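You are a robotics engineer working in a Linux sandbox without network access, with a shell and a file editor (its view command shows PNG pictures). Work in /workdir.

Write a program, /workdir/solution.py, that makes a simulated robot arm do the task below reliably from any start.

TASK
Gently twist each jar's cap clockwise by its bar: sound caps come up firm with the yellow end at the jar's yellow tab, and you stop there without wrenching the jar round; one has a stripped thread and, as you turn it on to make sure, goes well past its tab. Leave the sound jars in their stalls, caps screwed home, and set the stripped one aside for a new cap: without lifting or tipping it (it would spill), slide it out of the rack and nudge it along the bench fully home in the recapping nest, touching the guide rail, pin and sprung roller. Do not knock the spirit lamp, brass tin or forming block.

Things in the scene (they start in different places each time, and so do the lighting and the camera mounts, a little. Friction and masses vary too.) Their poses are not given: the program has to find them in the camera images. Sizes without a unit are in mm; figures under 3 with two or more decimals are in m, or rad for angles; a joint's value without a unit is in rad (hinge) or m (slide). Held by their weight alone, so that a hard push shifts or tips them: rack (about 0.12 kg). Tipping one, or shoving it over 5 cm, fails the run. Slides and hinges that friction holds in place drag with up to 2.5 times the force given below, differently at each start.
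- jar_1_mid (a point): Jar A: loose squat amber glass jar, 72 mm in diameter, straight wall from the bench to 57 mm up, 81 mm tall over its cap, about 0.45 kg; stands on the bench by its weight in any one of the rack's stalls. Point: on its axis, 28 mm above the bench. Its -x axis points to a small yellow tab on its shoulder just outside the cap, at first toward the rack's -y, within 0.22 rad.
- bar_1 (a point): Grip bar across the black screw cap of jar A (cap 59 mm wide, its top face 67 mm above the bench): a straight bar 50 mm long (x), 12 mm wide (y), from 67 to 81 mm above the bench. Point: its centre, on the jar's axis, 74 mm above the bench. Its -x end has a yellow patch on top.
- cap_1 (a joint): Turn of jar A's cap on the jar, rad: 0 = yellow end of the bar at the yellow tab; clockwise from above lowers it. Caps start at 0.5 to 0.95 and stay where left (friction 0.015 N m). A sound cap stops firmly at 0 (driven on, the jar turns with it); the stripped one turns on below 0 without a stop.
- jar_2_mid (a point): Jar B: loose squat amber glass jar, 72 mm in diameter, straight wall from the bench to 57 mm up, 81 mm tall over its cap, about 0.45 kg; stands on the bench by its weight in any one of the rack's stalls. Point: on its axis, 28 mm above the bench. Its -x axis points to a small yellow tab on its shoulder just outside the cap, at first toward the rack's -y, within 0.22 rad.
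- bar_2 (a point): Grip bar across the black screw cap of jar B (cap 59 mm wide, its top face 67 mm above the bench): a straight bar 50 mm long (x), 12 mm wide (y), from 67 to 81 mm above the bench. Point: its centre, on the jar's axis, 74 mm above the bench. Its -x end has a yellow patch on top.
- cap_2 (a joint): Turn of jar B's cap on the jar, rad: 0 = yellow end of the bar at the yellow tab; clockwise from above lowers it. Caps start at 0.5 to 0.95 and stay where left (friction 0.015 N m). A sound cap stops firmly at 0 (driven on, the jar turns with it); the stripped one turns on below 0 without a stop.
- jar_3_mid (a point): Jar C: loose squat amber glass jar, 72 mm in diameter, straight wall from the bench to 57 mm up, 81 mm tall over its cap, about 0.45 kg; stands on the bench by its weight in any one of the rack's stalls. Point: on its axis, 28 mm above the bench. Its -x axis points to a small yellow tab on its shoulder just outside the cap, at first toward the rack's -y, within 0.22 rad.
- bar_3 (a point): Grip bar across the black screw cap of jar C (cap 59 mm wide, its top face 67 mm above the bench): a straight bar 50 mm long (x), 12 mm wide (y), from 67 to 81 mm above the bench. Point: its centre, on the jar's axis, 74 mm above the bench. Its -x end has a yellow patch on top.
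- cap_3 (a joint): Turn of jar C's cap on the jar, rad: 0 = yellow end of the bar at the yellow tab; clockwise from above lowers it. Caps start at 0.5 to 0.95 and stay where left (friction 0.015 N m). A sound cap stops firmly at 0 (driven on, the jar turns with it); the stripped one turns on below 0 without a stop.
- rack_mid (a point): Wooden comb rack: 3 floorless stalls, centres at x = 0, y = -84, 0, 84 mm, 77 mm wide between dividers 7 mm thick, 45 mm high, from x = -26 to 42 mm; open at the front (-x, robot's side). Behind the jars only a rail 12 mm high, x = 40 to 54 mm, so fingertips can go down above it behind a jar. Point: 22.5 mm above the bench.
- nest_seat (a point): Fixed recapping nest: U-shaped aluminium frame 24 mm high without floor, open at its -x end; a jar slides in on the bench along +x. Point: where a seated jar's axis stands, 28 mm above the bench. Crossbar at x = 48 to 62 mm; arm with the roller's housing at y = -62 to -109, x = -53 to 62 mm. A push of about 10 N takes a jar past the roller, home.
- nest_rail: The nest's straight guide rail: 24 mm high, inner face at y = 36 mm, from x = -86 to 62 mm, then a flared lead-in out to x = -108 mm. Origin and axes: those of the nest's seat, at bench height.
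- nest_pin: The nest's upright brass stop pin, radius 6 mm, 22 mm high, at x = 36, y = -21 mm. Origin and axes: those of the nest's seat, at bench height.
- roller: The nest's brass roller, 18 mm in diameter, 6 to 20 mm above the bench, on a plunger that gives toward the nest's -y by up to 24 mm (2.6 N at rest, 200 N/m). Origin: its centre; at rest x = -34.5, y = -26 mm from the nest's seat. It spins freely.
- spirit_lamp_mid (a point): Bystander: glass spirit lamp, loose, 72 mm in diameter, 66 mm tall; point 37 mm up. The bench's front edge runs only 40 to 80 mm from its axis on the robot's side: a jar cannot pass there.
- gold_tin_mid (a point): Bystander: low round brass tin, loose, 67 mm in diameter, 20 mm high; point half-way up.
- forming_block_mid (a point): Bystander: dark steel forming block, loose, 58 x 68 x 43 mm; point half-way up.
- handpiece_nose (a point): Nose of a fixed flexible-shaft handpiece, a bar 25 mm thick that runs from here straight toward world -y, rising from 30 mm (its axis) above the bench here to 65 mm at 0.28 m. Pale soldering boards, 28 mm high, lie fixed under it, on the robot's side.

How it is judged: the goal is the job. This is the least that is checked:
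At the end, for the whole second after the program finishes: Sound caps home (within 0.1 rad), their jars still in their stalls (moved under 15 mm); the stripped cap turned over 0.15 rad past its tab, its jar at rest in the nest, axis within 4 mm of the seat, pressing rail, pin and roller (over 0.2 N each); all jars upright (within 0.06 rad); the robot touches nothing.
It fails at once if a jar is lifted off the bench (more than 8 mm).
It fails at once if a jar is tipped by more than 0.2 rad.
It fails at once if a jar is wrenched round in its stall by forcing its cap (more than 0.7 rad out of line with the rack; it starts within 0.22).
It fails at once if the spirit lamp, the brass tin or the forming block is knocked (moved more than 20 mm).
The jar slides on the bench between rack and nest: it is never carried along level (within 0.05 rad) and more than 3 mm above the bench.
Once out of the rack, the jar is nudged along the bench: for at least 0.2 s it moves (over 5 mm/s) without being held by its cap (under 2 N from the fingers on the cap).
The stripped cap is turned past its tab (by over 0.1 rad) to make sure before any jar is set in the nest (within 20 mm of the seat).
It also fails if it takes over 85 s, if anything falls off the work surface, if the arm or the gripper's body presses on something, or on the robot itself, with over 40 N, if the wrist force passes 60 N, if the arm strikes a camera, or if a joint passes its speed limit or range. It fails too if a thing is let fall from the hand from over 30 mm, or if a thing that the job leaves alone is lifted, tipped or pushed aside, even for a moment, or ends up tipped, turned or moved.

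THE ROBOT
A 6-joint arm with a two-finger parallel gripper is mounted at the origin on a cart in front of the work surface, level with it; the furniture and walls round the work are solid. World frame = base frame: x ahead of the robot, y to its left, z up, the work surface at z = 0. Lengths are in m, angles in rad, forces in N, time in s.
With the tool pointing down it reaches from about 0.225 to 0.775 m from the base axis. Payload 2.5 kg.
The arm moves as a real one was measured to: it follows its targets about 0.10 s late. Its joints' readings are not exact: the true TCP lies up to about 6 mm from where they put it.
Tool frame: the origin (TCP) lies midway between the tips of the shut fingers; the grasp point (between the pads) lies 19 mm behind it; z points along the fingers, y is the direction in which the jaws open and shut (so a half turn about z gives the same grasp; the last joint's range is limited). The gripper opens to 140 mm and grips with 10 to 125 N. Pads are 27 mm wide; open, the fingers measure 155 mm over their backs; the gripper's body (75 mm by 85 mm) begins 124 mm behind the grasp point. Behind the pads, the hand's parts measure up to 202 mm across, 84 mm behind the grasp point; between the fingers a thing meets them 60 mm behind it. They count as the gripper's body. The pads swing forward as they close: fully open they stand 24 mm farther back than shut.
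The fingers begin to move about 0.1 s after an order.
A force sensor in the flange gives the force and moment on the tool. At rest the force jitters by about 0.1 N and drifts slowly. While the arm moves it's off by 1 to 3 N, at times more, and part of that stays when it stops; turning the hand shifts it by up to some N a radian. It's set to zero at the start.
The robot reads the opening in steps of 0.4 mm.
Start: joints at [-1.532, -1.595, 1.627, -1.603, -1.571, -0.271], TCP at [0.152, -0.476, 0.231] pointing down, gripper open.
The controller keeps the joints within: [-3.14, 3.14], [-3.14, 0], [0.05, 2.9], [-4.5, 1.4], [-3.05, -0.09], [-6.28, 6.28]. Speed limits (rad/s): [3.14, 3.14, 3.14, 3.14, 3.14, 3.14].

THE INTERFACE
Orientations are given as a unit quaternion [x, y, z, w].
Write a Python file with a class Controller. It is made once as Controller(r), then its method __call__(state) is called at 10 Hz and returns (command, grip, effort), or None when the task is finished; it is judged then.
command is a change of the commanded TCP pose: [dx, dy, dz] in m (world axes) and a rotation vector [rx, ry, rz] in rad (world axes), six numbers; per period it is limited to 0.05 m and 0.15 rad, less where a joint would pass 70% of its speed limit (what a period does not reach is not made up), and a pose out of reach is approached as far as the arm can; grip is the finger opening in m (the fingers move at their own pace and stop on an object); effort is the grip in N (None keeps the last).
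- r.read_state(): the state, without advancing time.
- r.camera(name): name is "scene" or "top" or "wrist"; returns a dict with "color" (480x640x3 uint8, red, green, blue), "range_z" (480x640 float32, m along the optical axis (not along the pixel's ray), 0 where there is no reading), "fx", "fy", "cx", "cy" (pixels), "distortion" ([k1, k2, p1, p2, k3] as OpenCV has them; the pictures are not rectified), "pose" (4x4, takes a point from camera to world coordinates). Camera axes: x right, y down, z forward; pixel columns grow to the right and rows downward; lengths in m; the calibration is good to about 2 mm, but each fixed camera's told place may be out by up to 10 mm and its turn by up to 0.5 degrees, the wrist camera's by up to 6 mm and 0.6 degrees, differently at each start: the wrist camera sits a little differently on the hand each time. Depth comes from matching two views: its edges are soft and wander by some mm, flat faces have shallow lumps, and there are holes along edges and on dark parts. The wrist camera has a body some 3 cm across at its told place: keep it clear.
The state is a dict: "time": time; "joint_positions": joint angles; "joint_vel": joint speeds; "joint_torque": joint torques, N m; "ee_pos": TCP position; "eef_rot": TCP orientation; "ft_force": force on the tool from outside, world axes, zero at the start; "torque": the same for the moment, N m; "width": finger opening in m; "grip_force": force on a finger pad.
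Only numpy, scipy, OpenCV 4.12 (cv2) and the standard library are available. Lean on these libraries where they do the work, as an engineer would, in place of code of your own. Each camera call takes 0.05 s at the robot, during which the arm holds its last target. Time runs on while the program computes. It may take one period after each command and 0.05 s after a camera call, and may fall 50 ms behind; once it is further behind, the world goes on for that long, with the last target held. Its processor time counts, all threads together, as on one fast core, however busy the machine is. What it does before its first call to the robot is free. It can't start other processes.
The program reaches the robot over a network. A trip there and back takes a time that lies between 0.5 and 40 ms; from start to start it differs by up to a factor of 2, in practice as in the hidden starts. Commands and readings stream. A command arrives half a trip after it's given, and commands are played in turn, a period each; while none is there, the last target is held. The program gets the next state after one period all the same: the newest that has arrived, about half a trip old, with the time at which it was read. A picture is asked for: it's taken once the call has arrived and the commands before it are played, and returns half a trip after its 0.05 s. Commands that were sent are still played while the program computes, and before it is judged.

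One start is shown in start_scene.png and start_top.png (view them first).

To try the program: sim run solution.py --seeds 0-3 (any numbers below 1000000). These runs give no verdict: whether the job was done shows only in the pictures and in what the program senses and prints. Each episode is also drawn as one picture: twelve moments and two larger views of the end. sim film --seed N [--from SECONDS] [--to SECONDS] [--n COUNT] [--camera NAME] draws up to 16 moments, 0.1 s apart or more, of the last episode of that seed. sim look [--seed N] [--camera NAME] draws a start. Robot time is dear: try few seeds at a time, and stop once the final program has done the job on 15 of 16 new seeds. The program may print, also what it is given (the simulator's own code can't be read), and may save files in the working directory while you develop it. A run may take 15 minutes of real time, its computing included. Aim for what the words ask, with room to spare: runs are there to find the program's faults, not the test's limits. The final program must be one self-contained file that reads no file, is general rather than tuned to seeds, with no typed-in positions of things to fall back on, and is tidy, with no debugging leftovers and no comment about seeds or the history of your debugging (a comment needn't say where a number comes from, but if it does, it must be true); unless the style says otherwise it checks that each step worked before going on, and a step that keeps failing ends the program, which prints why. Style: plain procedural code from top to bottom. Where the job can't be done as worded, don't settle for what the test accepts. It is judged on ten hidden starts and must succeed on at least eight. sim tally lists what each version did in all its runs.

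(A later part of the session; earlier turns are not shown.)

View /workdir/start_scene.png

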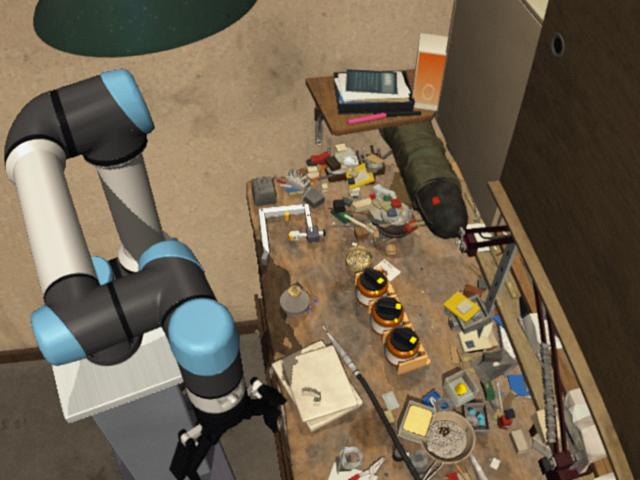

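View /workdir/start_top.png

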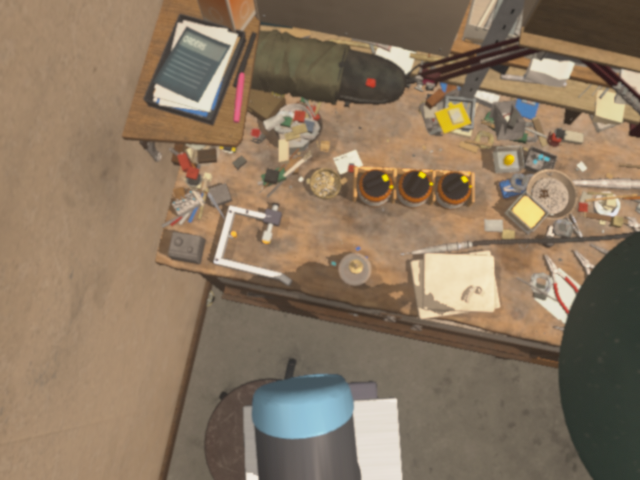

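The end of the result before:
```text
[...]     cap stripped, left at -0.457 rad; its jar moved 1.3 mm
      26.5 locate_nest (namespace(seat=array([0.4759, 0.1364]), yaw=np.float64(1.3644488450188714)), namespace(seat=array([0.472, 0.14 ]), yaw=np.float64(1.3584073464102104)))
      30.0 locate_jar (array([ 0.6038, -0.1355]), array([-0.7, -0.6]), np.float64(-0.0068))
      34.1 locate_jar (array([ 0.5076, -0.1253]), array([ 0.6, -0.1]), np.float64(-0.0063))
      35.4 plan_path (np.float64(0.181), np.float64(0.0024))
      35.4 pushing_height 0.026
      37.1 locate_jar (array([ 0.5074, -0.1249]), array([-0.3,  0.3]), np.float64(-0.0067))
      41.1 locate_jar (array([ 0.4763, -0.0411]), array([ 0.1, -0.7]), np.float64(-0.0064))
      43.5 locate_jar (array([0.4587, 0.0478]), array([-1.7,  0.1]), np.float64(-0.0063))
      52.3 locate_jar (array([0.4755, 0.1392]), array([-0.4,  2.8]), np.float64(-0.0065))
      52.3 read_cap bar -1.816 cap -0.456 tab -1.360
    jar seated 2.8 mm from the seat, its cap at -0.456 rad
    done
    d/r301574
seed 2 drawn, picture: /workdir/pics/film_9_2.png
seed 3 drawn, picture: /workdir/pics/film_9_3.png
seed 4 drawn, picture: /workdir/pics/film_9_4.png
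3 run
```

```bash
cd /workdir; sim film --seed 3 --from 15.6 --to 17.1 --n 16 --camera wrist; cat > lg.py <<'E'
import pickle,sys,numpy as np
from scipy.spatial.transform import Rotation as R
np.set_printoptions(precision=4,suppress=True,linewidth=200)
d=pickle.load(open(sys.argv[1]+'.pkl','rb'))
for s,o in d['log']:
    if float(sys.argv[2])<=s['time']<=float(sys.argv[3]):
        M=R.from_quat(s['eef_rot']).as_matrix()
        print('%.2f'%s['time'],s['ee_pos'],'%.3f'%np.arctan2(M[1,0],M[0,0]),s['ft_force'].round(1),s['torque'].round(3),'%.1f %.1f'%(s['width']*1000,s['grip_force']),o and o[1])
E
python3 lg.py d/r317625 10.5 17.2
```

```bash
cd /workdir; python3 lg.py d/r313400 42.4 51; ls pics
```

```text
picture: /workdir/pics/part_1_3.png
10.50 [ 0.583  -0.2344  0.0788] -0.764 [-1.4  0.2  0.8] [ 0.004  0.023 -0.003] 29.9 0.0 0.03
10.60 [ 0.583  -0.2344  0.0747] -0.764 [-0.9  0.2 -0.2] [ 0.009  0.022 -0.005] 29.9 0.0 0.03
10.70 [ 0.5829 -0.2343  0.0718] -0.764 [-0.6  0.  -0.4] [0.014 0.035 0.001] 29.9 0.0 0.03
10.80 [ 0.5829 -0.2343  0.0707] -0.764 [-0.8  0.3 -0. ] [-0.013  0.025 -0.01 ] 29.9 0.0 0.03
10.90 [ 0.583  -0.2343  0.0706] -0.764 [-0.8 -0.  -0.1] [0.01  0.029 0.006] 29.9 0.0 0.0
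11.00 [ 0.583  -0.2343  0.0706] -0.764 [-0.6  0.2  0.1] [ 0.009  0.024 -0.006] 29.9 0.0 0.0
11.10 [ 0.5829 -0.2345  0.0707] -0.764 [-2.7 -1.8  1.5] [-0.457  0.679  0.006] 10.6 17.9 0.0
11.20 [ 0.5828 -0.2346  0.0707] -0.765 [-2.7 -0.7  1.5] [-0.342  0.673  0.003] 10.6 18.1 0.0
11.30 [ 0.5828 -0.2346  0.0707] -0.765 [-2.7 -0.9  1.3] [-0.348  0.676  0.018] 10.6 18.0 0.0
11.40 [ 0.5828 -0.2346  0.0707] -0.767 [-2.6 -0.7  1.3] [-0.32   0.675  0.005] 10.6 18.0 0.0
11.50 [ 0.5828 -0.2346  0.0707] -0.781 [-2.9 -0.6  1. ] [-0.351  0.687  0.012] 10.6 18.0 0.0
11.60 [ 0.5828 -0.2346  0.0707] -0.812 [-2.8 -0.9  1.2] [-0.352  0.697 -0.   ] 10.6 18.0 0.0
11.70 [ 0.5828 -0.2346  0.0707] -0.862 [-2.8 -1.   1.4] [-0.359  0.702  0.01 ] 10.6 18.0 0.0
11.80 [ 0.5828 -0.2346  0.0707] -0.928 [-3.  -0.7  0.8] [-0.361  0.704  0.009] 10.6 18.0 0.0
11.90 [ 0.5828 -0.2346  0.0707] -1.003 [-2.  -0.9  1.5] [-0.386  0.723  0.01 ] 10.6 18.0 0.0
12.00 [ 0.5828 -0.2346  0.0707] -1.079 [-2.2 -0.7  0.9] [-0.419  0.736  0.006] 10.6 18.0 0.0
12.10 [ 0.5828 -0.2346  0.0707] -1.155 [-2.5 -1.4  1.6] [-0.427  0.755  0.013] 10.6 18.0 0.0
12.20 [ 0.5828 -0.2346  0.0707] -1.232 [-2.8 -1.4  1.4] [-0.446  0.778  0.006] 10.6 18.0 0.0
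12.30 [ 0.5828 -0.2346  0.0706] -1.308 [-2.9 -1.4  1.7] [-0.448  0.812  0.008] 10.6 18.0 0.0
12.40 [ 0.5828 -0.2346  0.0706] -1.382 [-2.1 -1.6  1.9] [-0.483  0.82   0.012] 10.6 18.0 0.0
12.50 [ 0.5828 -0.2347  0.0706] -1.445 [-1.9 -1.7  1.4] [-0.467  0.82   0.021] 10.6 18.0 0.0
12.60 [ 0.5827 -0.2347  0.0706] -1.490 [-2.1 -1.7  1.5] [-0.494  0.84   0.015] 10.6 18.0 0.0
12.70 [ 0.5827 -0.2347  0.0706] -1.517 [-2.5 -1.8  1.2] [-0.483  0.847  0.001] 10.6 18.0 0.0
12.80 [ 0.5827 -0.2347  0.0706] -1.527 [-2.3 -1.9  1.4] [-0.474  0.861  0.015] 10.6 18.0 0.0
12.90 [ 0.5827 -0.2347  0.0706] -1.529 [-2.4 -1.6  1.3] [-0.493  0.858  0.013] 10.6 18.0 0.0
13.05 [ 0.5827 -0.2346  0.0706] -1.536 [-2.2 -1.7  1.3] [-0.47   0.861  0.005] 10.6 18.0 0.0
13.15 [ 0.5827 -0.2347  0.0706] -1.558 [-1.9 -1.9  1.2] [-0.475  0.875  0.025] 10.6 18.0 0.0
13.25 [ 0.5827 -0.2347  0.0707] -1.575 [-2.2 -2.1  1.3] [-0.477  0.878  0.01 ] 10.6 18.1 0.0
13.35 [ 0.5827 -0.2346  0.0706] -1.579 [-2.1 -2.   1.5] [-0.471  0.866  0.014] 10.6 18.1 0.0
13.50 [ 0.5828 -0.2347  0.0707] -1.586 [-1.9 -1.5  1.2] [-0.47   0.87   0.016] 10.6 18.1 0.0
13.60 [ 0.5827 -0.2347  0.0707] -1.608 [-2.1 -2.1  0.5] [-0.477  0.88   0.019] 10.6 18.1 0.0
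13.70 [ 0.5827 -0.2347  0.0707] -1.625 [-2.  -1.9  1.5] [-0.492  0.878  0.009] 10.6 18.1 0.0
13.80 [ 0.5827 -0.2347  0.0706] -1.629 [-2.5 -2.   1.5] [-0.477  0.885  0.01 ] 10.6 18.1 0.0
13.95 [ 0.5827 -0.2347  0.0706] -1.636 [-2.3 -1.7  1.6] [-0.49   0.895  0.011] 10.6 18.1 0.0
14.05 [ 0.5827 -0.2347  0.0706] -1.658 [-2.8 -1.7  1.7] [-0.485  0.904  0.013] 10.6 18.1 0.0
14.15 [ 0.5827 -0.2347  0.0706] -1.675 [-2.5 -1.9  1.4] [-0.493  0.904  0.013] 10.6 18.1 0.0
14.25 [ 0.5827 -0.2347  0.0707] -1.679 [-2.2 -1.7  1.3] [-0.493  0.902  0.025] 10.6 18.1 0.0
14.40 [ 0.5827 -0.2347  0.0706] -1.686 [-2.1 -2.3  1.3] [-0.488  0.914  0.019] 10.6 18.1 0.0
14.50 [ 0.5827 -0.2347  0.0706] -1.708 [-2.3 -1.7  1.2] [-0.499  0.905  0.016] 10.6 18.1 0.0
14.60 [ 0.5827 -0.2347  0.0706] -1.725 [-2.7 -2.1  1.3] [-0.506  0.929  0.01 ] 10.6 18.1 0.0
14.70 [ 0.5827 -0.2347  0.0706] -1.729 [-2.7 -1.9  1.3] [-0.495  0.921  0.033] 10.6 18.1 0.0
14.86 [ 0.5827 -0.2347  0.0706] -1.731 [-2.4 -2.3  1.3] [-0.505  0.923  0.012] 10.6 18.1 0.0
14.96 [ 0.5827 -0.2347  0.0706] -1.741 [-2.4 -1.7  1.2] [-0.5    0.931  0.017] 10.6 18.1 0.0
15.06 [ 0.5827 -0.2347  0.0706] -1.762 [-2.6 -2.6  1.5] [-0.507  0.925  0.022] 10.6 18.1 0.0
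15.16 [ 0.5827 -0.2347  0.0706] -1.797 [-1.8 -2.1  2.1] [-0.5    0.941  0.017] 10.6 18.1 0.0
15.26 [ 0.5827 -0.2347  0.0706] -1.840 [-2.5 -2.1  1.4] [-0.494  0.966  0.023] 10.6 18.1 0.0
15.36 [ 0.5827 -0.2347  0.0706] -1.884 [-2.1 -2.3  1.7] [-0.508  0.984  0.021] 10.6 18.1 0.0
15.46 [ 0.5827 -0.2347  0.0706] -1.929 [-2.2 -2.6  1.2] [-0.517  0.999  0.027] 10.6 18.1 0.0
15.56 [ 0.5827 -0.2347  0.0706] -1.971 [-2.  -2.7  1.6] [-0.514  1.017  0.018] 10.6 18.1 0.0
15.66 [ 0.5827 -0.2347  0.0706] -2.002 [-1.6 -2.5  2.1] [-0.501  1.022  0.016] 10.6 18.1 0.0
15.76 [ 0.5827 -0.2347  0.0706] -2.021 [-1.7 -2.7  1.4] [-0.508  1.024  0.026] 10.6 18.1 0.0
15.86 [ 0.5827 -0.2347  0.0706] -2.028 [-2.1 -2.7  1.5] [-0.506  1.027  0.014] 10.6 18.1 0.0
15.96 [ 0.5827 -0.2347  0.0706] -2.029 [-2.1 -2.8  1.7] [-0.51   1.03   0.027] 10.6 18.1 0.03
16.11 [ 0.5827 -0.2347  0.0706] -2.029 [-2.1 -2.8  1.7] [-0.498  1.033  0.026] 10.6 18.1 0.03
16.21 [ 0.583  -0.2344  0.0706] -2.029 [ 0.7 -1.5  0.1] [-0.027  0.012  0.019] 29.5 0.0 0.03
16.31 [ 0.5827 -0.2342  0.0731] -2.029 [ 0.7 -1.5 -1.4] [-0.015  0.012  0.011] 29.9 0.0 0.03
16.41 [ 0.5829 -0.2343  0.083 ] -2.029 [-0.7 -1.8 -0.8] [-0.015  0.008  0.007] 29.9 0.0 0.03
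16.51 [ 0.5839 -0.2335  0.0917] -2.029 [-0.3 -2.1  0.6] [-0.087  0.03   0.021] 29.9 0.0 0.03
16.61 [ 0.5866 -0.2275  0.093 ] -2.030 [-0.3 -2.5  0.3] [-0.162  0.076  0.004] 29.9 0.0 0.03
16.71 [ 0.5926 -0.2152  0.093 ] -2.030 [ 0.3 -2.9  0.6] [-0.055  0.026  0.024] 29.9 0.0 0.03
16.81 [ 0.5994 -0.2013  0.093 ] -2.029 [ 0.1 -1.4 -1.2] [0.012 0.004 0.03 ] 29.9 0.0 0.03
16.91 [ 0.6048 -0.1901  0.093 ] -2.029 [ 0.4  0.1 -0.2] [ 0.1   -0.034  0.   ] 29.9 0.0 0.03
17.01 [ 0.607  -0.1857  0.093 ] -2.029 [ 0.7 -1.1 -0. ] [ 0.065 -0.017  0.007] 29.9 0.0 0.03
17.11 [ 0.6073 -0.185   0.093 ] -2.029 [ 0.8 -1.5 -0.2] [-0.019  0.006  0.008] 29.9 0.0 0.03
```

```text
42.42 [ 0.4863 -0.0229  0.0237] 1.711 [-3.1 -1.3  0.1] [-0.884 -0.105  0.01 ] 26.1 1.2 0.026
42.57 [ 0.4864 -0.0233  0.0237] 1.711 [-3.6  1.7  0.4] [ 0.036 -0.017  0.017] 26.1 0.0 0.026
42.67 [ 0.4866 -0.0252  0.0236] 1.711 [-3.6  1.5  0.1] [-0.017 -0.016  0.021] 26.1 0.0 0.012
42.77 [ 0.4869 -0.027   0.0236] 1.711 [-3.6  2.1 -0.2] [-0.043 -0.009  0.039] 26.1 0.0 0.012
42.87 [ 0.4869 -0.0273  0.0236] 1.711 [-3.9  2.1 -0.2] [-0.025 -0.     0.032] 12.1 0.0 0.012
42.97 [ 0.487  -0.0274  0.0232] 1.711 [-3.8  2.   0.2] [-0.016 -0.008  0.024] 12.1 0.0 0.012
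43.07 [ 0.4871 -0.0274  0.021 ] 1.711 [-3.9  2.   0.8] [-0.029 -0.015  0.032] 12.1 0.0 0.012
43.17 [ 0.487  -0.0274  0.0166] 1.711 [-3.6  1.8  1. ] [-0.019 -0.013  0.032] 12.1 0.0 0.012
43.27 [ 0.4869 -0.0273  0.0127] 1.711 [-3.4  2.2  0.1] [-0.025 -0.001  0.033] 12.1 0.0 0.012
43.37 [ 0.4868 -0.0273  0.0109] 1.711 [-3.4  2.1 -0. ] [-0.014 -0.006  0.037] 12.1 0.0 0.012
43.47 [ 0.4869 -0.0273  0.0107] 1.711 [-3.2  2.1  0.6] [-0.029 -0.017  0.03 ] 12.1 0.0 0.012
43.57 [ 0.4869 -0.0272  0.0107] 1.711 [-3.3  2.1  0.7] [-0.023 -0.019  0.033] 12.1 0.0 0.012
43.67 [ 0.4868 -0.0267  0.0107] 1.711 [-3.2  1.9  0.3] [-0.035 -0.011  0.039] 12.1 0.0 0.012
43.77 [ 0.4866 -0.0253  0.0107] 1.711 [-3.4  1.8  0.6] [-0.035 -0.028  0.027] 12.1 0.0 0.012
43.87 [ 0.4863 -0.0235  0.0108] 1.711 [-3.1 -1.1  0.1] [-0.888 -0.127  0.026] 12.1 1.3 0.012
43.97 [ 0.4858 -0.0205  0.0108] 1.711 [-2.6 -1.6 -0.5] [-0.848 -0.141  0.016] 12.1 1.3 0.012
44.07 [ 0.4852 -0.0172  0.0108] 1.711 [-2.8 -1.1 -0.2] [-0.844 -0.139  0.024] 12.1 1.3 0.012
44.17 [ 0.4846 -0.0139  0.0108] 1.711 [-2.6 -1.  -0.6] [-0.839 -0.136  0.023] 12.1 1.3 0.012
44.27 [ 0.484  -0.0105  0.0108] 1.711 [-3.1 -0.8  0. ] [-0.829 -0.145  0.01 ] 12.1 1.3 0.012
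44.37 [ 0.4834 -0.0071  0.0108] 1.711 [-3.  -0.7 -0.3] [-0.836 -0.139  0.027] 12.1 1.3 0.012
44.47 [ 0.4829 -0.0043  0.0109] 1.711 [-4.1 -8.3  2.9] [-3.053  0.15   0.017] 12.1 4.7 0.012
44.57 [ 0.4823 -0.0012  0.011 ] 1.711 [-5.2 -7.2  2.3] [-2.852  0.51   0.084] 12.1 4.4 0.012
44.67 [0.4815 0.0022 0.0109] 1.711 [-5.7 -6.5  1.8] [-2.666  0.706  0.111] 12.1 4.3 0.012
44.77 [0.4809 0.0057 0.0109] 1.711 [-5.7 -6.2  2.2] [-2.401  0.759  0.101] 12.1 3.9 0.012
44.87 [0.4803 0.0092 0.0108] 1.711 [-6.1 -4.4  1.9] [-2.038  0.742  0.09 ] 12.1 3.3 0.012
44.97 [0.4803 0.012  0.0112] 1.711 [ -1.4 -10.5   2.6] [-3.747 -0.759  0.078] 12.1 5.9 0.012
45.07 [0.4801 0.0151 0.0114] 1.710 [  1.  -10.7   2.1] [-4.045 -1.405  0.05 ] 12.1 6.4 0.012
45.17 [0.4797 0.0184 0.0115] 1.710 [  2.7 -10.9   2. ] [-4.123 -1.975  0.029] 12.1 6.6 0.012
45.27 [0.4793 0.0217 0.0116] 1.710 [  3.3 -11.9   1.5] [-4.335 -2.359  0.027] 12.1 6.9 0.012
45.37 [0.4788 0.0251 0.0116] 1.710 [  4.7 -10.7   0.8] [-4.156 -2.628  0.009] 12.1 6.6 0.012
45.47 [0.4783 0.0285 0.0116] 1.710 [  5.2 -11.    0.4] [-4.195 -2.903  0.001] 12.1 6.7 0.012
45.57 [0.4778 0.0319 0.0117] 1.710 [  6.2 -10.6   0.7] [-3.903 -2.985 -0.014] 12.1 6.2 0.012
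45.67 [0.4769 0.0356 0.0115] 1.710 [ 3.3 -7.7  0.1] [-2.946 -2.148 -0.004] 12.1 4.7 0.012
45.77 [0.476  0.0393 0.0113] 1.711 [ 0.8 -4.8 -0. ] [-2.106 -1.377  0.013] 12.1 3.2 0.012
45.87 [0.4748 0.0434 0.0109] 1.711 [-3.1  0.9  0.3] [-0.223 -0.15   0.022] 12.1 0.3 0.012
45.97 [0.4738 0.0472 0.0107] 1.711 [-3.4  1.4  0.2] [-0.02   0.003  0.014] 12.1 0.0 0.012
46.07 [0.4732 0.0506 0.0107] 1.711 [-3.7  1.3  0.1] [-0.006 -0.004  0.021] 12.1 0.0 0.012
46.17 [0.4726 0.0539 0.0107] 1.711 [-3.3  1.6  0.3] [-0.011  0.003  0.036] 12.1 0.0 0.012
46.27 [0.4721 0.0566 0.0107] 1.711 [-3.3  1.5 -0.6] [-0.012  0.     0.028] 12.1 0.0 0.012
46.37 [0.4718 0.0587 0.0107] 1.711 [-3.4  1.6 -0.3] [-0.004  0.002  0.021] 12.1 0.0 0.012
46.47 [0.4716 0.0598 0.0107] 1.711 [-3.2  1.5  0.1] [-0.011 -0.001  0.013] 12.1 0.0 0.012
46.57 [0.4715 0.0603 0.0107] 1.711 [-3.2  1.7 -0.3] [-0.009 -0.004  0.025] 12.1 0.0 0.012
46.67 [0.4715 0.0603 0.0107] 1.711 [-3.5  1.7 -0.2] [-0.014 -0.009  0.024] 12.1 0.0 0.012
46.77 [0.4715 0.0603 0.0107] 1.711 [-3.3  1.7 -0.3] [-0.027  0.001  0.027] 12.1 0.0 0.012
46.87 [0.4715 0.0604 0.0107] 1.711 [-3.4  1.6 -0.4] [-0.023 -0.004  0.043] 12.1 0.0 0.012
46.97 [0.4714 0.0607 0.0107] 1.711 [-3.4  1.5 -0.2] [-0.027 -0.015  0.034] 12.1 0.0 0.012
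47.07 [0.4714 0.061  0.0107] 1.711 [-3.3  1.7 -0.3] [-0.014 -0.013  0.035] 12.1 0.0 0.012
47.17 [0.4714 0.0613 0.0107] 1.711 [-3.8  1.6 -0.4] [-0.02  -0.008  0.015] 12.1 0.0 0.012
47.27 [0.4713 0.0616 0.0107] 1.711 [-3.5  1.3 -0.4] [-0.022 -0.002  0.054] 12.1 0.0 0.012
47.37 [0.4713 0.0619 0.0107] 1.711 [-3.4  1.2 -0.5] [-0.009  0.004  0.014] 12.1 0.0 0.012
47.47 [0.4712 0.0622 0.0107] 1.711 [-3.4  1.4 -0.1] [-0.022 -0.006  0.023] 12.1 0.0 0.012
47.57 [0.4712 0.0625 0.0107] 1.711 [-3.5  1.5  0.1] [-0.021 -0.023  0.031] 12.1 0.0 0.012
47.67 [0.4712 0.0628 0.0107] 1.711 [-3.5  1.5 -0. ] [-0.014  0.011  0.03 ] 12.1 0.0 0.012
47.77 [0.4711 0.063  0.0107] 1.711 [-3.6  1.7 -0.1] [-0.026 -0.001  0.029] 12.1 0.0 0.012
47.87 [0.4711 0.0633 0.0107] 1.711 [-3.7  1.8 -0.1] [-0.029  0.01   0.031] 12.1 0.0 0.012
47.97 [0.471  0.0636 0.0107] 1.711 [-3.2  1.7 -0.1] [-0.006  0.002  0.03 ] 12.1 0.0 0.012
48.07 [0.471  0.0639 0.0107] 1.711 [-3.2  1.6  0.1] [-0.026 -0.006  0.035] 12.1 0.0 0.012
48.17 [0.4709 0.0642 0.0107] 1.711 [-3.3  1.7 -0. ] [-0.034 -0.001  0.033] 12.1 0.0 0.012
48.27 [0.4709 0.0645 0.0107] 1.711 [-3.2  1.5 -0.2] [-0.024  0.002  0.016] 12.1 0.0 0.012
48.37 [0.4709 0.0648 0.0107] 1.711 [-3.1  1.8 -0.2] [-0.013  0.002  0.022] 12.1 0.0 0.012
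48.47 [0.4708 0.0651 0.0107] 1.711 [-3.2  1.7 -0.2] [-0.03   0.003  0.041] 12.1 0.0 0.012
48.57 [0.4708 0.0654 0.0107] 1.711 [-3.1  1.4  0.1] [-0.028 -0.008  0.023] 12.1 0.0 0.012
48.67 [0.4707 0.0657 0.0107] 1.711 [-3.5  1.4 -0.2] [-0.016 -0.005  0.038] 12.1 0.0 0.012
48.77 [0.4707 0.066  0.0107] 1.711 [-3.3  1.6 -0.2] [-0.023  0.004  0.03 ] 12.1 0.0 0.012
48.87 [0.4707 0.0663 0.0107] 1.711 [-3.5  1.5  0. ] [-0.027 -0.005  0.033] 12.1 0.0 0.012
48.97 [0.4706 0.0666 0.0107] 1.711 [-3.5  1.9 -0.1] [-0.019  0.001  0.022] 12.1 0.0 0.012
49.07 [0.4706 0.0669 0.0107] 1.711 [-3.5  1.7 -0.3] [-0.031 -0.005  0.025] 12.1 0.0 0.012
49.17 [0.4705 0.0671 0.0107] 1.711 [-3.1  0.7 -0.1] [-0.456 -0.056  0.031] 12.1 0.7 0.012
49.27 [0.4705 0.0672 0.0107] 1.711 [-3.2 -1.1 -0.5] [-0.991 -0.096  0.037] 12.1 1.5 0.012
49.37 [0.4705 0.0673 0.0108] 1.711 [-2.9 -2.9 -0.6] [-1.514 -0.113  0.048] 12.1 2.3 0.012
49.47 [0.4705 0.0674 0.0108] 1.711 [-2.8 -4.7 -0.7] [-2.047 -0.163  0.045] 12.1 3.2 0.012
49.57 [0.4705 0.0674 0.0108] 1.711 [-2.5 -6.5 -0.2] [-2.581 -0.194  0.066] 12.1 4.0 0.012
49.67 [0.4705 0.0675 0.0108] 1.711 [-2.7 -7.8 -0.6] [-3.144 -0.23   0.07 ] 12.1 4.9 0.012
49.77 [0.4705 0.0676 0.0109] 1.711 [-2.6 -9.7 -0.6] [-3.691 -0.245  0.081] 12.1 5.8 0.012
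49.87 [0.4705 0.0674 0.0109] 1.711 [-2.7 -8.3 -0.7] [-3.34  -0.242  0.079] 12.1 5.2 0.012
49.97 [0.4706 0.0671 0.0108] 1.711 [-3.1 -1.3 -0.4] [-0.944 -0.076  0.048] 12.1 1.5 0.012
50.07 [0.4707 0.0662 0.0107] 1.711 [-3.4  1.6 -0.4] [-0.017 -0.     0.034] 12.1 0.0 0.012
50.17 [0.4707 0.0654 0.0111] 1.711 [-3.3  1.9 -0.6] [-0.032 -0.015  0.032] 12.1 0.0 0.012
50.27 [0.4706 0.0653 0.0136] 1.711 [-3.8  2.  -0.6] [-0.033  0.008  0.038] 12.1 0.0 0.012
50.37 [0.4706 0.0653 0.0195] 1.711 [-3.7  2.1 -0.8] [-0.025  0.002  0.024] 12.1 0.0 0.012
50.47 [0.4707 0.0653 0.0289] 1.711 [-3.3  2.4 -1.1] [-0.032 -0.008  0.028] 12.1 0.0 0.012
50.57 [0.4708 0.0653 0.0408] 1.711 [-3.1  2.1 -0.7] [-0.023 -0.008  0.029] 12.1 0.0 0.012
50.67 [0.4709 0.0653 0.053 ] 1.711 [-3.3  1.3 -0.8] [-0.031 -0.006  0.033] 12.1 0.0 0.012
50.77 [0.4709 0.0653 0.0653] 1.711 [-3.7  2.6 -1. ] [-0.022 -0.014  0.035] 12.1 0.0 0.012
50.87 [0.471  0.0653 0.0768] 1.711 [-3.5  2.1 -0.6] [-0.019  0.002  0.024] 12.1 0.0 0.012
50.97 [0.471  0.0653 0.0855] 1.711 [-3.6  1.7 -0.3] [-0.039 -0.005  0.036] 12.1 0.0 0.012
film_2_1.png
film_3_4.png
film_5_1.png
film_5_2.png
film_6_1.png
film_9_2.png
film_9_3.png
film_9_4.png
look_1.png
look_2.png
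look_3.png
look_4.png
look_5.png
look_6.png
look_7.png
part_0_1.png
part_1_3.png
```

View /workdir/pics/part_1_3.png

```bash
cd /workdir; python3 lg.py d/r313400 3.9 7.6 | awk 'NR%3==0';echo; python3 lg.py d/r301574 11.8 15.4| awk 'NR%3==0'; echo;  python3 lg.py d/r313400 30.5 42.4| awk 'NR%3==0'
```

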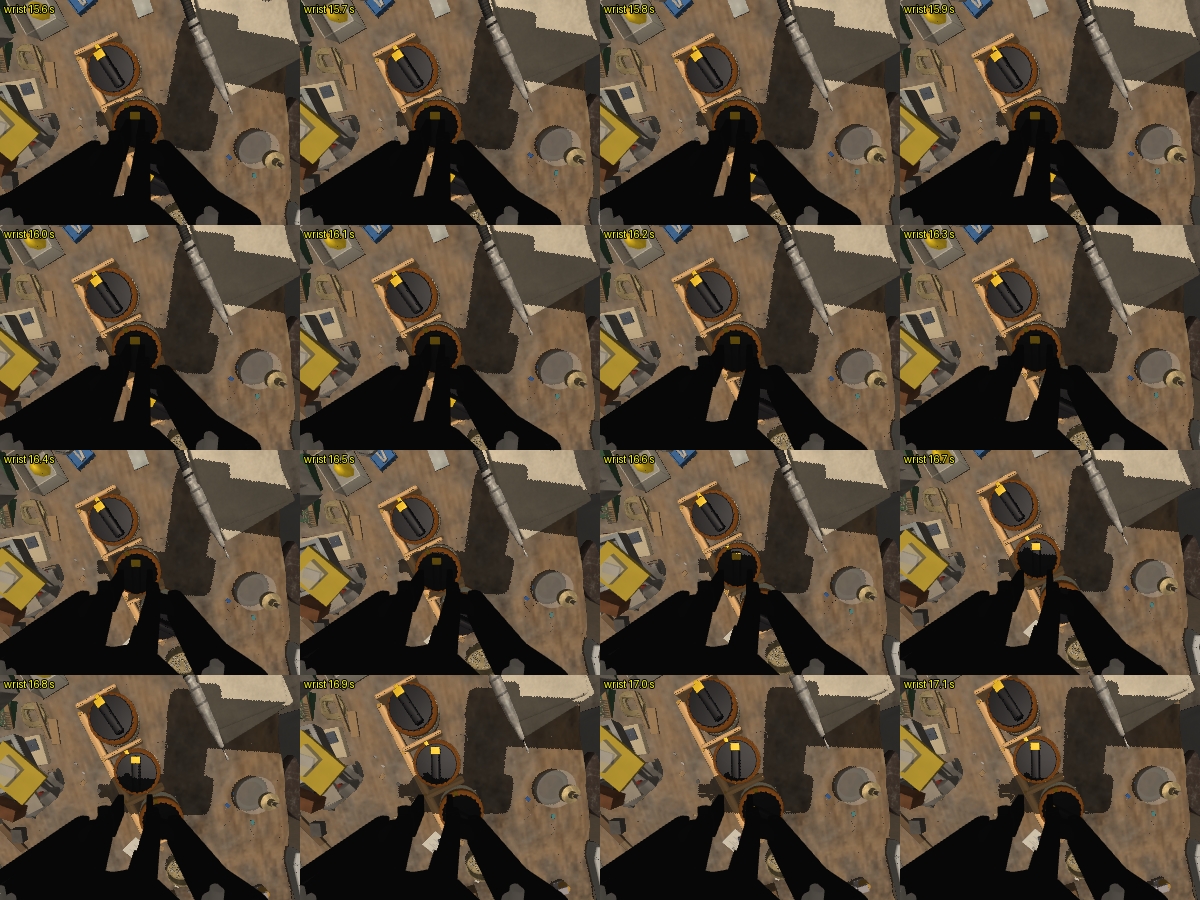

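```text
4.10 [ 0.577  -0.3135  0.0825] -1.011 [0.4 0.1 0.5] [-0.014  0.035  0.005] 29.9 0.0 0.03
4.40 [ 0.5769 -0.3134  0.0712] -1.011 [0.5 0.5 0.2] [-0.016  0.029 -0.006] 29.9 0.0 0.03
4.70 [ 0.577  -0.3134  0.0699] -1.011 [0.3 0.6 0.8] [-0.008  0.017 -0.011] 29.9 0.0 0.0
5.00 [ 0.5767 -0.3136  0.07  ] -1.011 [-1.8 -0.1  2. ] [-0.261  0.793 -0.017] 10.6 18.0 0.0
5.30 [ 0.5767 -0.3136  0.07  ] -1.060 [-2.4 -0.2  1.4] [-0.277  0.83   0.004] 10.6 18.0 0.0
5.60 [ 0.5767 -0.3137  0.07  ] -1.253 [-2.7 -0.4  2.1] [-0.326  0.945  0.02 ] 10.6 18.0 0.0
5.90 [ 0.5767 -0.3137  0.07  ] -1.463 [-3.3 -1.6  2.2] [-0.349  1.062  0.017] 10.6 18.0 0.0
6.20 [ 0.5766 -0.3137  0.07  ] -1.549 [-3.  -1.4  2.1] [-0.356  1.129  0.012] 10.6 18.0 0.0
6.55 [ 0.5766 -0.3137  0.07  ] -1.579 [-3.3 -1.7  2.1] [-0.343  1.147  0.014] 10.6 18.0 0.0
6.90 [ 0.5766 -0.3136  0.07  ] -1.608 [-3.2 -0.5  1.8] [0.041 0.965 0.031] 10.6 18.0 0.0
7.20 [ 0.5769 -0.3134  0.07  ] -1.650 [-1.1 -0.9  0.8] [-0.003  0.155  0.067] 10.6 17.9 0.03
7.55 [ 0.5767 -0.3132  0.0725] -1.651 [-0.4 -1.  -1.2] [0.015 0.016 0.029] 29.9 0.0 0.03

12.07 [ 0.5966 -0.2179  0.0683] -0.944 [ 1.1 -0.8  0.5] [-0.034 -0.015  0.004] 29.9 0.0 0.0
12.38 [ 0.5965 -0.2182  0.0683] -0.944 [ 0.4 -2.1  0.2] [-0.414  0.251  0.008] 11.0 18.2 0.0
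12.68 [ 0.5965 -0.2181  0.0682] -0.959 [ 0.  -1.   0.5] [-0.194  0.4    0.025] 11.0 18.2 0.0
12.97 [ 0.5964 -0.218   0.0682] -1.099 [-0.6 -0.5  0.6] [-0.07   0.399  0.017] 11.0 18.2 0.0
13.28 [ 0.5965 -0.2179  0.0682] -1.314 [-1.1  1.  -0. ] [0.085 0.344 0.02 ] 11.0 18.1 0.0
13.57 [ 0.5965 -0.2179  0.0681] -1.529 [-1.1  1.7 -0.8] [0.103 0.253 0.025] 11.0 18.1 0.0
13.88 [ 0.5965 -0.2179  0.0681] -1.657 [-0.9  1.9 -1. ] [0.062 0.185 0.017] 11.0 18.1 0.0
14.23 [ 0.5965 -0.2179  0.0681] -1.676 [-0.8  2.  -0.5] [0.065 0.167 0.015] 11.0 18.1 0.0
14.53 [ 0.5965 -0.2179  0.0681] -1.718 [-0.6  2.2 -0.4] [0.062 0.131 0.018] 11.0 18.1 0.0
14.88 [ 0.5966 -0.2179  0.0682] -1.765 [ 0.1  2.1 -1.5] [-0.04  -0.102  0.029] 11.0 18.0 0.0
15.23 [ 0.5966 -0.218   0.0682] -1.769 [-0.4  1.9  0.4] [ 0.066  0.031 -0.007] 29.5 0.0 0.03

30.76 [ 0.6437 -0.1521  0.0235] 3.045 [-3.2 -0.4  0.2] [-0.005 -0.019  0.045] 26.1 0.0 0.026
31.06 [ 0.638  -0.1516  0.0235] 3.045 [-0.  -1.1 -0.5] [-0.163 -0.861  0.055] 26.1 1.3 0.026
31.36 [ 0.6239 -0.1502  0.0235] 3.045 [-0.4 -1.3 -0.6] [-0.084 -0.798  0.034] 26.1 1.3 0.026
31.66 [ 0.609  -0.1487  0.0235] 3.045 [-0.3 -1.1  0.4] [-0.07  -0.828  0.055] 26.1 1.3 0.026
31.96 [ 0.5942 -0.1473  0.0235] 3.045 [-0.6 -0.6 -1.1] [-0.082 -0.831  0.049] 26.1 1.3 0.026
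32.26 [ 0.5793 -0.1459  0.0235] 3.045 [-0.1 -0.9 -0.5] [-0.086 -0.833  0.035] 26.1 1.3 0.026
32.56 [ 0.5645 -0.1445  0.0236] 3.045 [-0.6 -1.1 -0.4] [-0.088 -0.857  0.052] 26.1 1.3 0.026
32.86 [ 0.5506 -0.1431  0.0236] 3.045 [-0.7 -0.4 -0.2] [-0.076 -0.833  0.046] 26.1 1.3 0.026
33.16 [ 0.5454 -0.1426  0.0236] 3.045 [-0.6 -1.1 -0. ] [-0.086 -0.887  0.041] 26.1 1.4 0.026
33.51 [ 0.5462 -0.1427  0.0234] 3.045 [-3.6 -0.5  0.1] [-0.001  0.008  0.053] 26.1 0.0 0.026
33.81 [ 0.5487 -0.1429  0.0264] 3.045 [-3.6 -0.5 -0.9] [-0.006 -0.008  0.047] 26.1 0.0 0.026
34.11 [ 0.5489 -0.143   0.0535] 3.045 [-3.  -0.   0.2] [-0.004 -0.009  0.05 ] 26.1 0.0 0.026
34.41 [ 0.549  -0.143   0.0851] 3.045 [-3.7 -0.2  0.1] [-0.018 -0.006  0.053] 26.1 0.0 0.026
34.71 [ 0.5482 -0.1437  0.0927] 3.023 [-3.4 -0.7 -0.7] [ 0.006 -0.029  0.058] 26.1 0.0 0.026
35.01 [ 0.5412 -0.1504  0.0927] 2.816 [-4.   0.6 -0.7] [-0.001 -0.009  0.057] 26.1 0.0 0.026
35.31 [ 0.5306 -0.1609  0.0927] 2.498 [-3.5  0.4  0.2] [-0.011 -0.01   0.053] 26.1 0.0 0.026
35.61 [ 0.5198 -0.1714  0.0927] 2.177 [-3.8  1.5  0.3] [-0.014 -0.016  0.039] 26.1 0.0 0.026
35.91 [ 0.5092 -0.1818  0.0927] 1.859 [-3.   2.8 -0.4] [-0.019 -0.003  0.039] 26.1 0.0 0.026
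36.21 [ 0.5029 -0.188   0.0927] 1.670 [-2.9  2.5 -0.2] [-0.032  0.024  0.042] 26.1 0.0 0.026
36.57 [ 0.5024 -0.1884  0.0927] 1.653 [-3.4  2.3  0.2] [-0.025 -0.008  0.031] 26.1 0.0 0.026
36.87 [ 0.5029 -0.1879  0.091 ] 1.653 [-2.9  2.3 -0.1] [-0.007 -0.012  0.028] 26.1 0.0 0.026
37.17 [ 0.5029 -0.1879  0.0743] 1.653 [-3.3  2.2  0.1] [-0.011 -0.012  0.03 ] 26.1 0.0 0.026
37.47 [ 0.5029 -0.1879  0.0485] 1.653 [-3.2  1.8 -0.2] [-0.024 -0.011  0.034] 26.1 0.0 0.026
37.77 [ 0.5028 -0.1878  0.0278] 1.653 [-2.9  2.3  0.2] [-0.019 -0.035  0.022] 26.1 0.0 0.026
38.07 [ 0.5025 -0.1867  0.0235] 1.653 [-3.2  1.6  0.3] [-0.028 -0.008  0.024] 26.1 0.0 0.026
38.37 [ 0.5019 -0.1836  0.0236] 1.653 [-3.2 -1.5  0.1] [-1.064 -0.073  0.016] 26.1 1.4 0.026
38.67 [ 0.5012 -0.1734  0.0237] 1.653 [-3.  -0.8 -0.8] [-0.882 -0.071  0.028] 26.1 1.2 0.026
38.97 [ 0.5    -0.1572  0.0237] 1.657 [-3.2 -1.1 -0.4] [-0.87  -0.092  0.023] 26.1 1.2 0.026
39.27 [ 0.4988 -0.141   0.0237] 1.664 [-3.4 -0.8 -0.9] [-0.878 -0.1    0.004] 26.1 1.2 0.026
39.57 [ 0.4977 -0.1247  0.0237] 1.673 [-3.5 -1.1 -0.6] [-0.866 -0.095  0.012] 26.1 1.2 0.026
39.87 [ 0.4966 -0.1096  0.0237] 1.683 [-3.  -0.7 -0.8] [-0.829 -0.106  0.011] 26.1 1.2 0.026
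40.17 [ 0.4961 -0.1038  0.0237] 1.687 [-3.1 -1.2 -0.4] [-0.852 -0.122  0.   ] 26.1 1.2 0.026
40.52 [ 0.496  -0.1026  0.0237] 1.688 [-3.2 -1.3 -0.5] [-0.894 -0.115  0.019] 26.1 1.2 0.026
40.82 [ 0.495  -0.0922  0.0237] 1.694 [-3.3 -0.8 -0. ] [-0.869 -0.129  0.02 ] 26.1 1.2 0.026
41.12 [ 0.4933 -0.0761  0.0237] 1.702 [-3.1 -1.1 -0.6] [-0.844 -0.118  0.016] 26.1 1.2 0.026
41.42 [ 0.4914 -0.0599  0.0237] 1.707 [-3.6 -1.2 -0.5] [-0.868 -0.123  0.011] 26.1 1.2 0.026
41.72 [ 0.4893 -0.0437  0.0237] 1.711 [-3.5 -0.8 -0.1] [-0.857 -0.128  0.02 ] 26.1 1.2 0.026
42.02 [ 0.4872 -0.0287  0.0237] 1.712 [-3.4 -0.7  0. ] [-0.831 -0.12   0.015] 26.1 1.2 0.026
42.32 [ 0.4863 -0.0229  0.0237] 1.711 [-3.3 -1.2 -0. ] [-0.856 -0.116  0.035] 26.1 1.2 0.026
```

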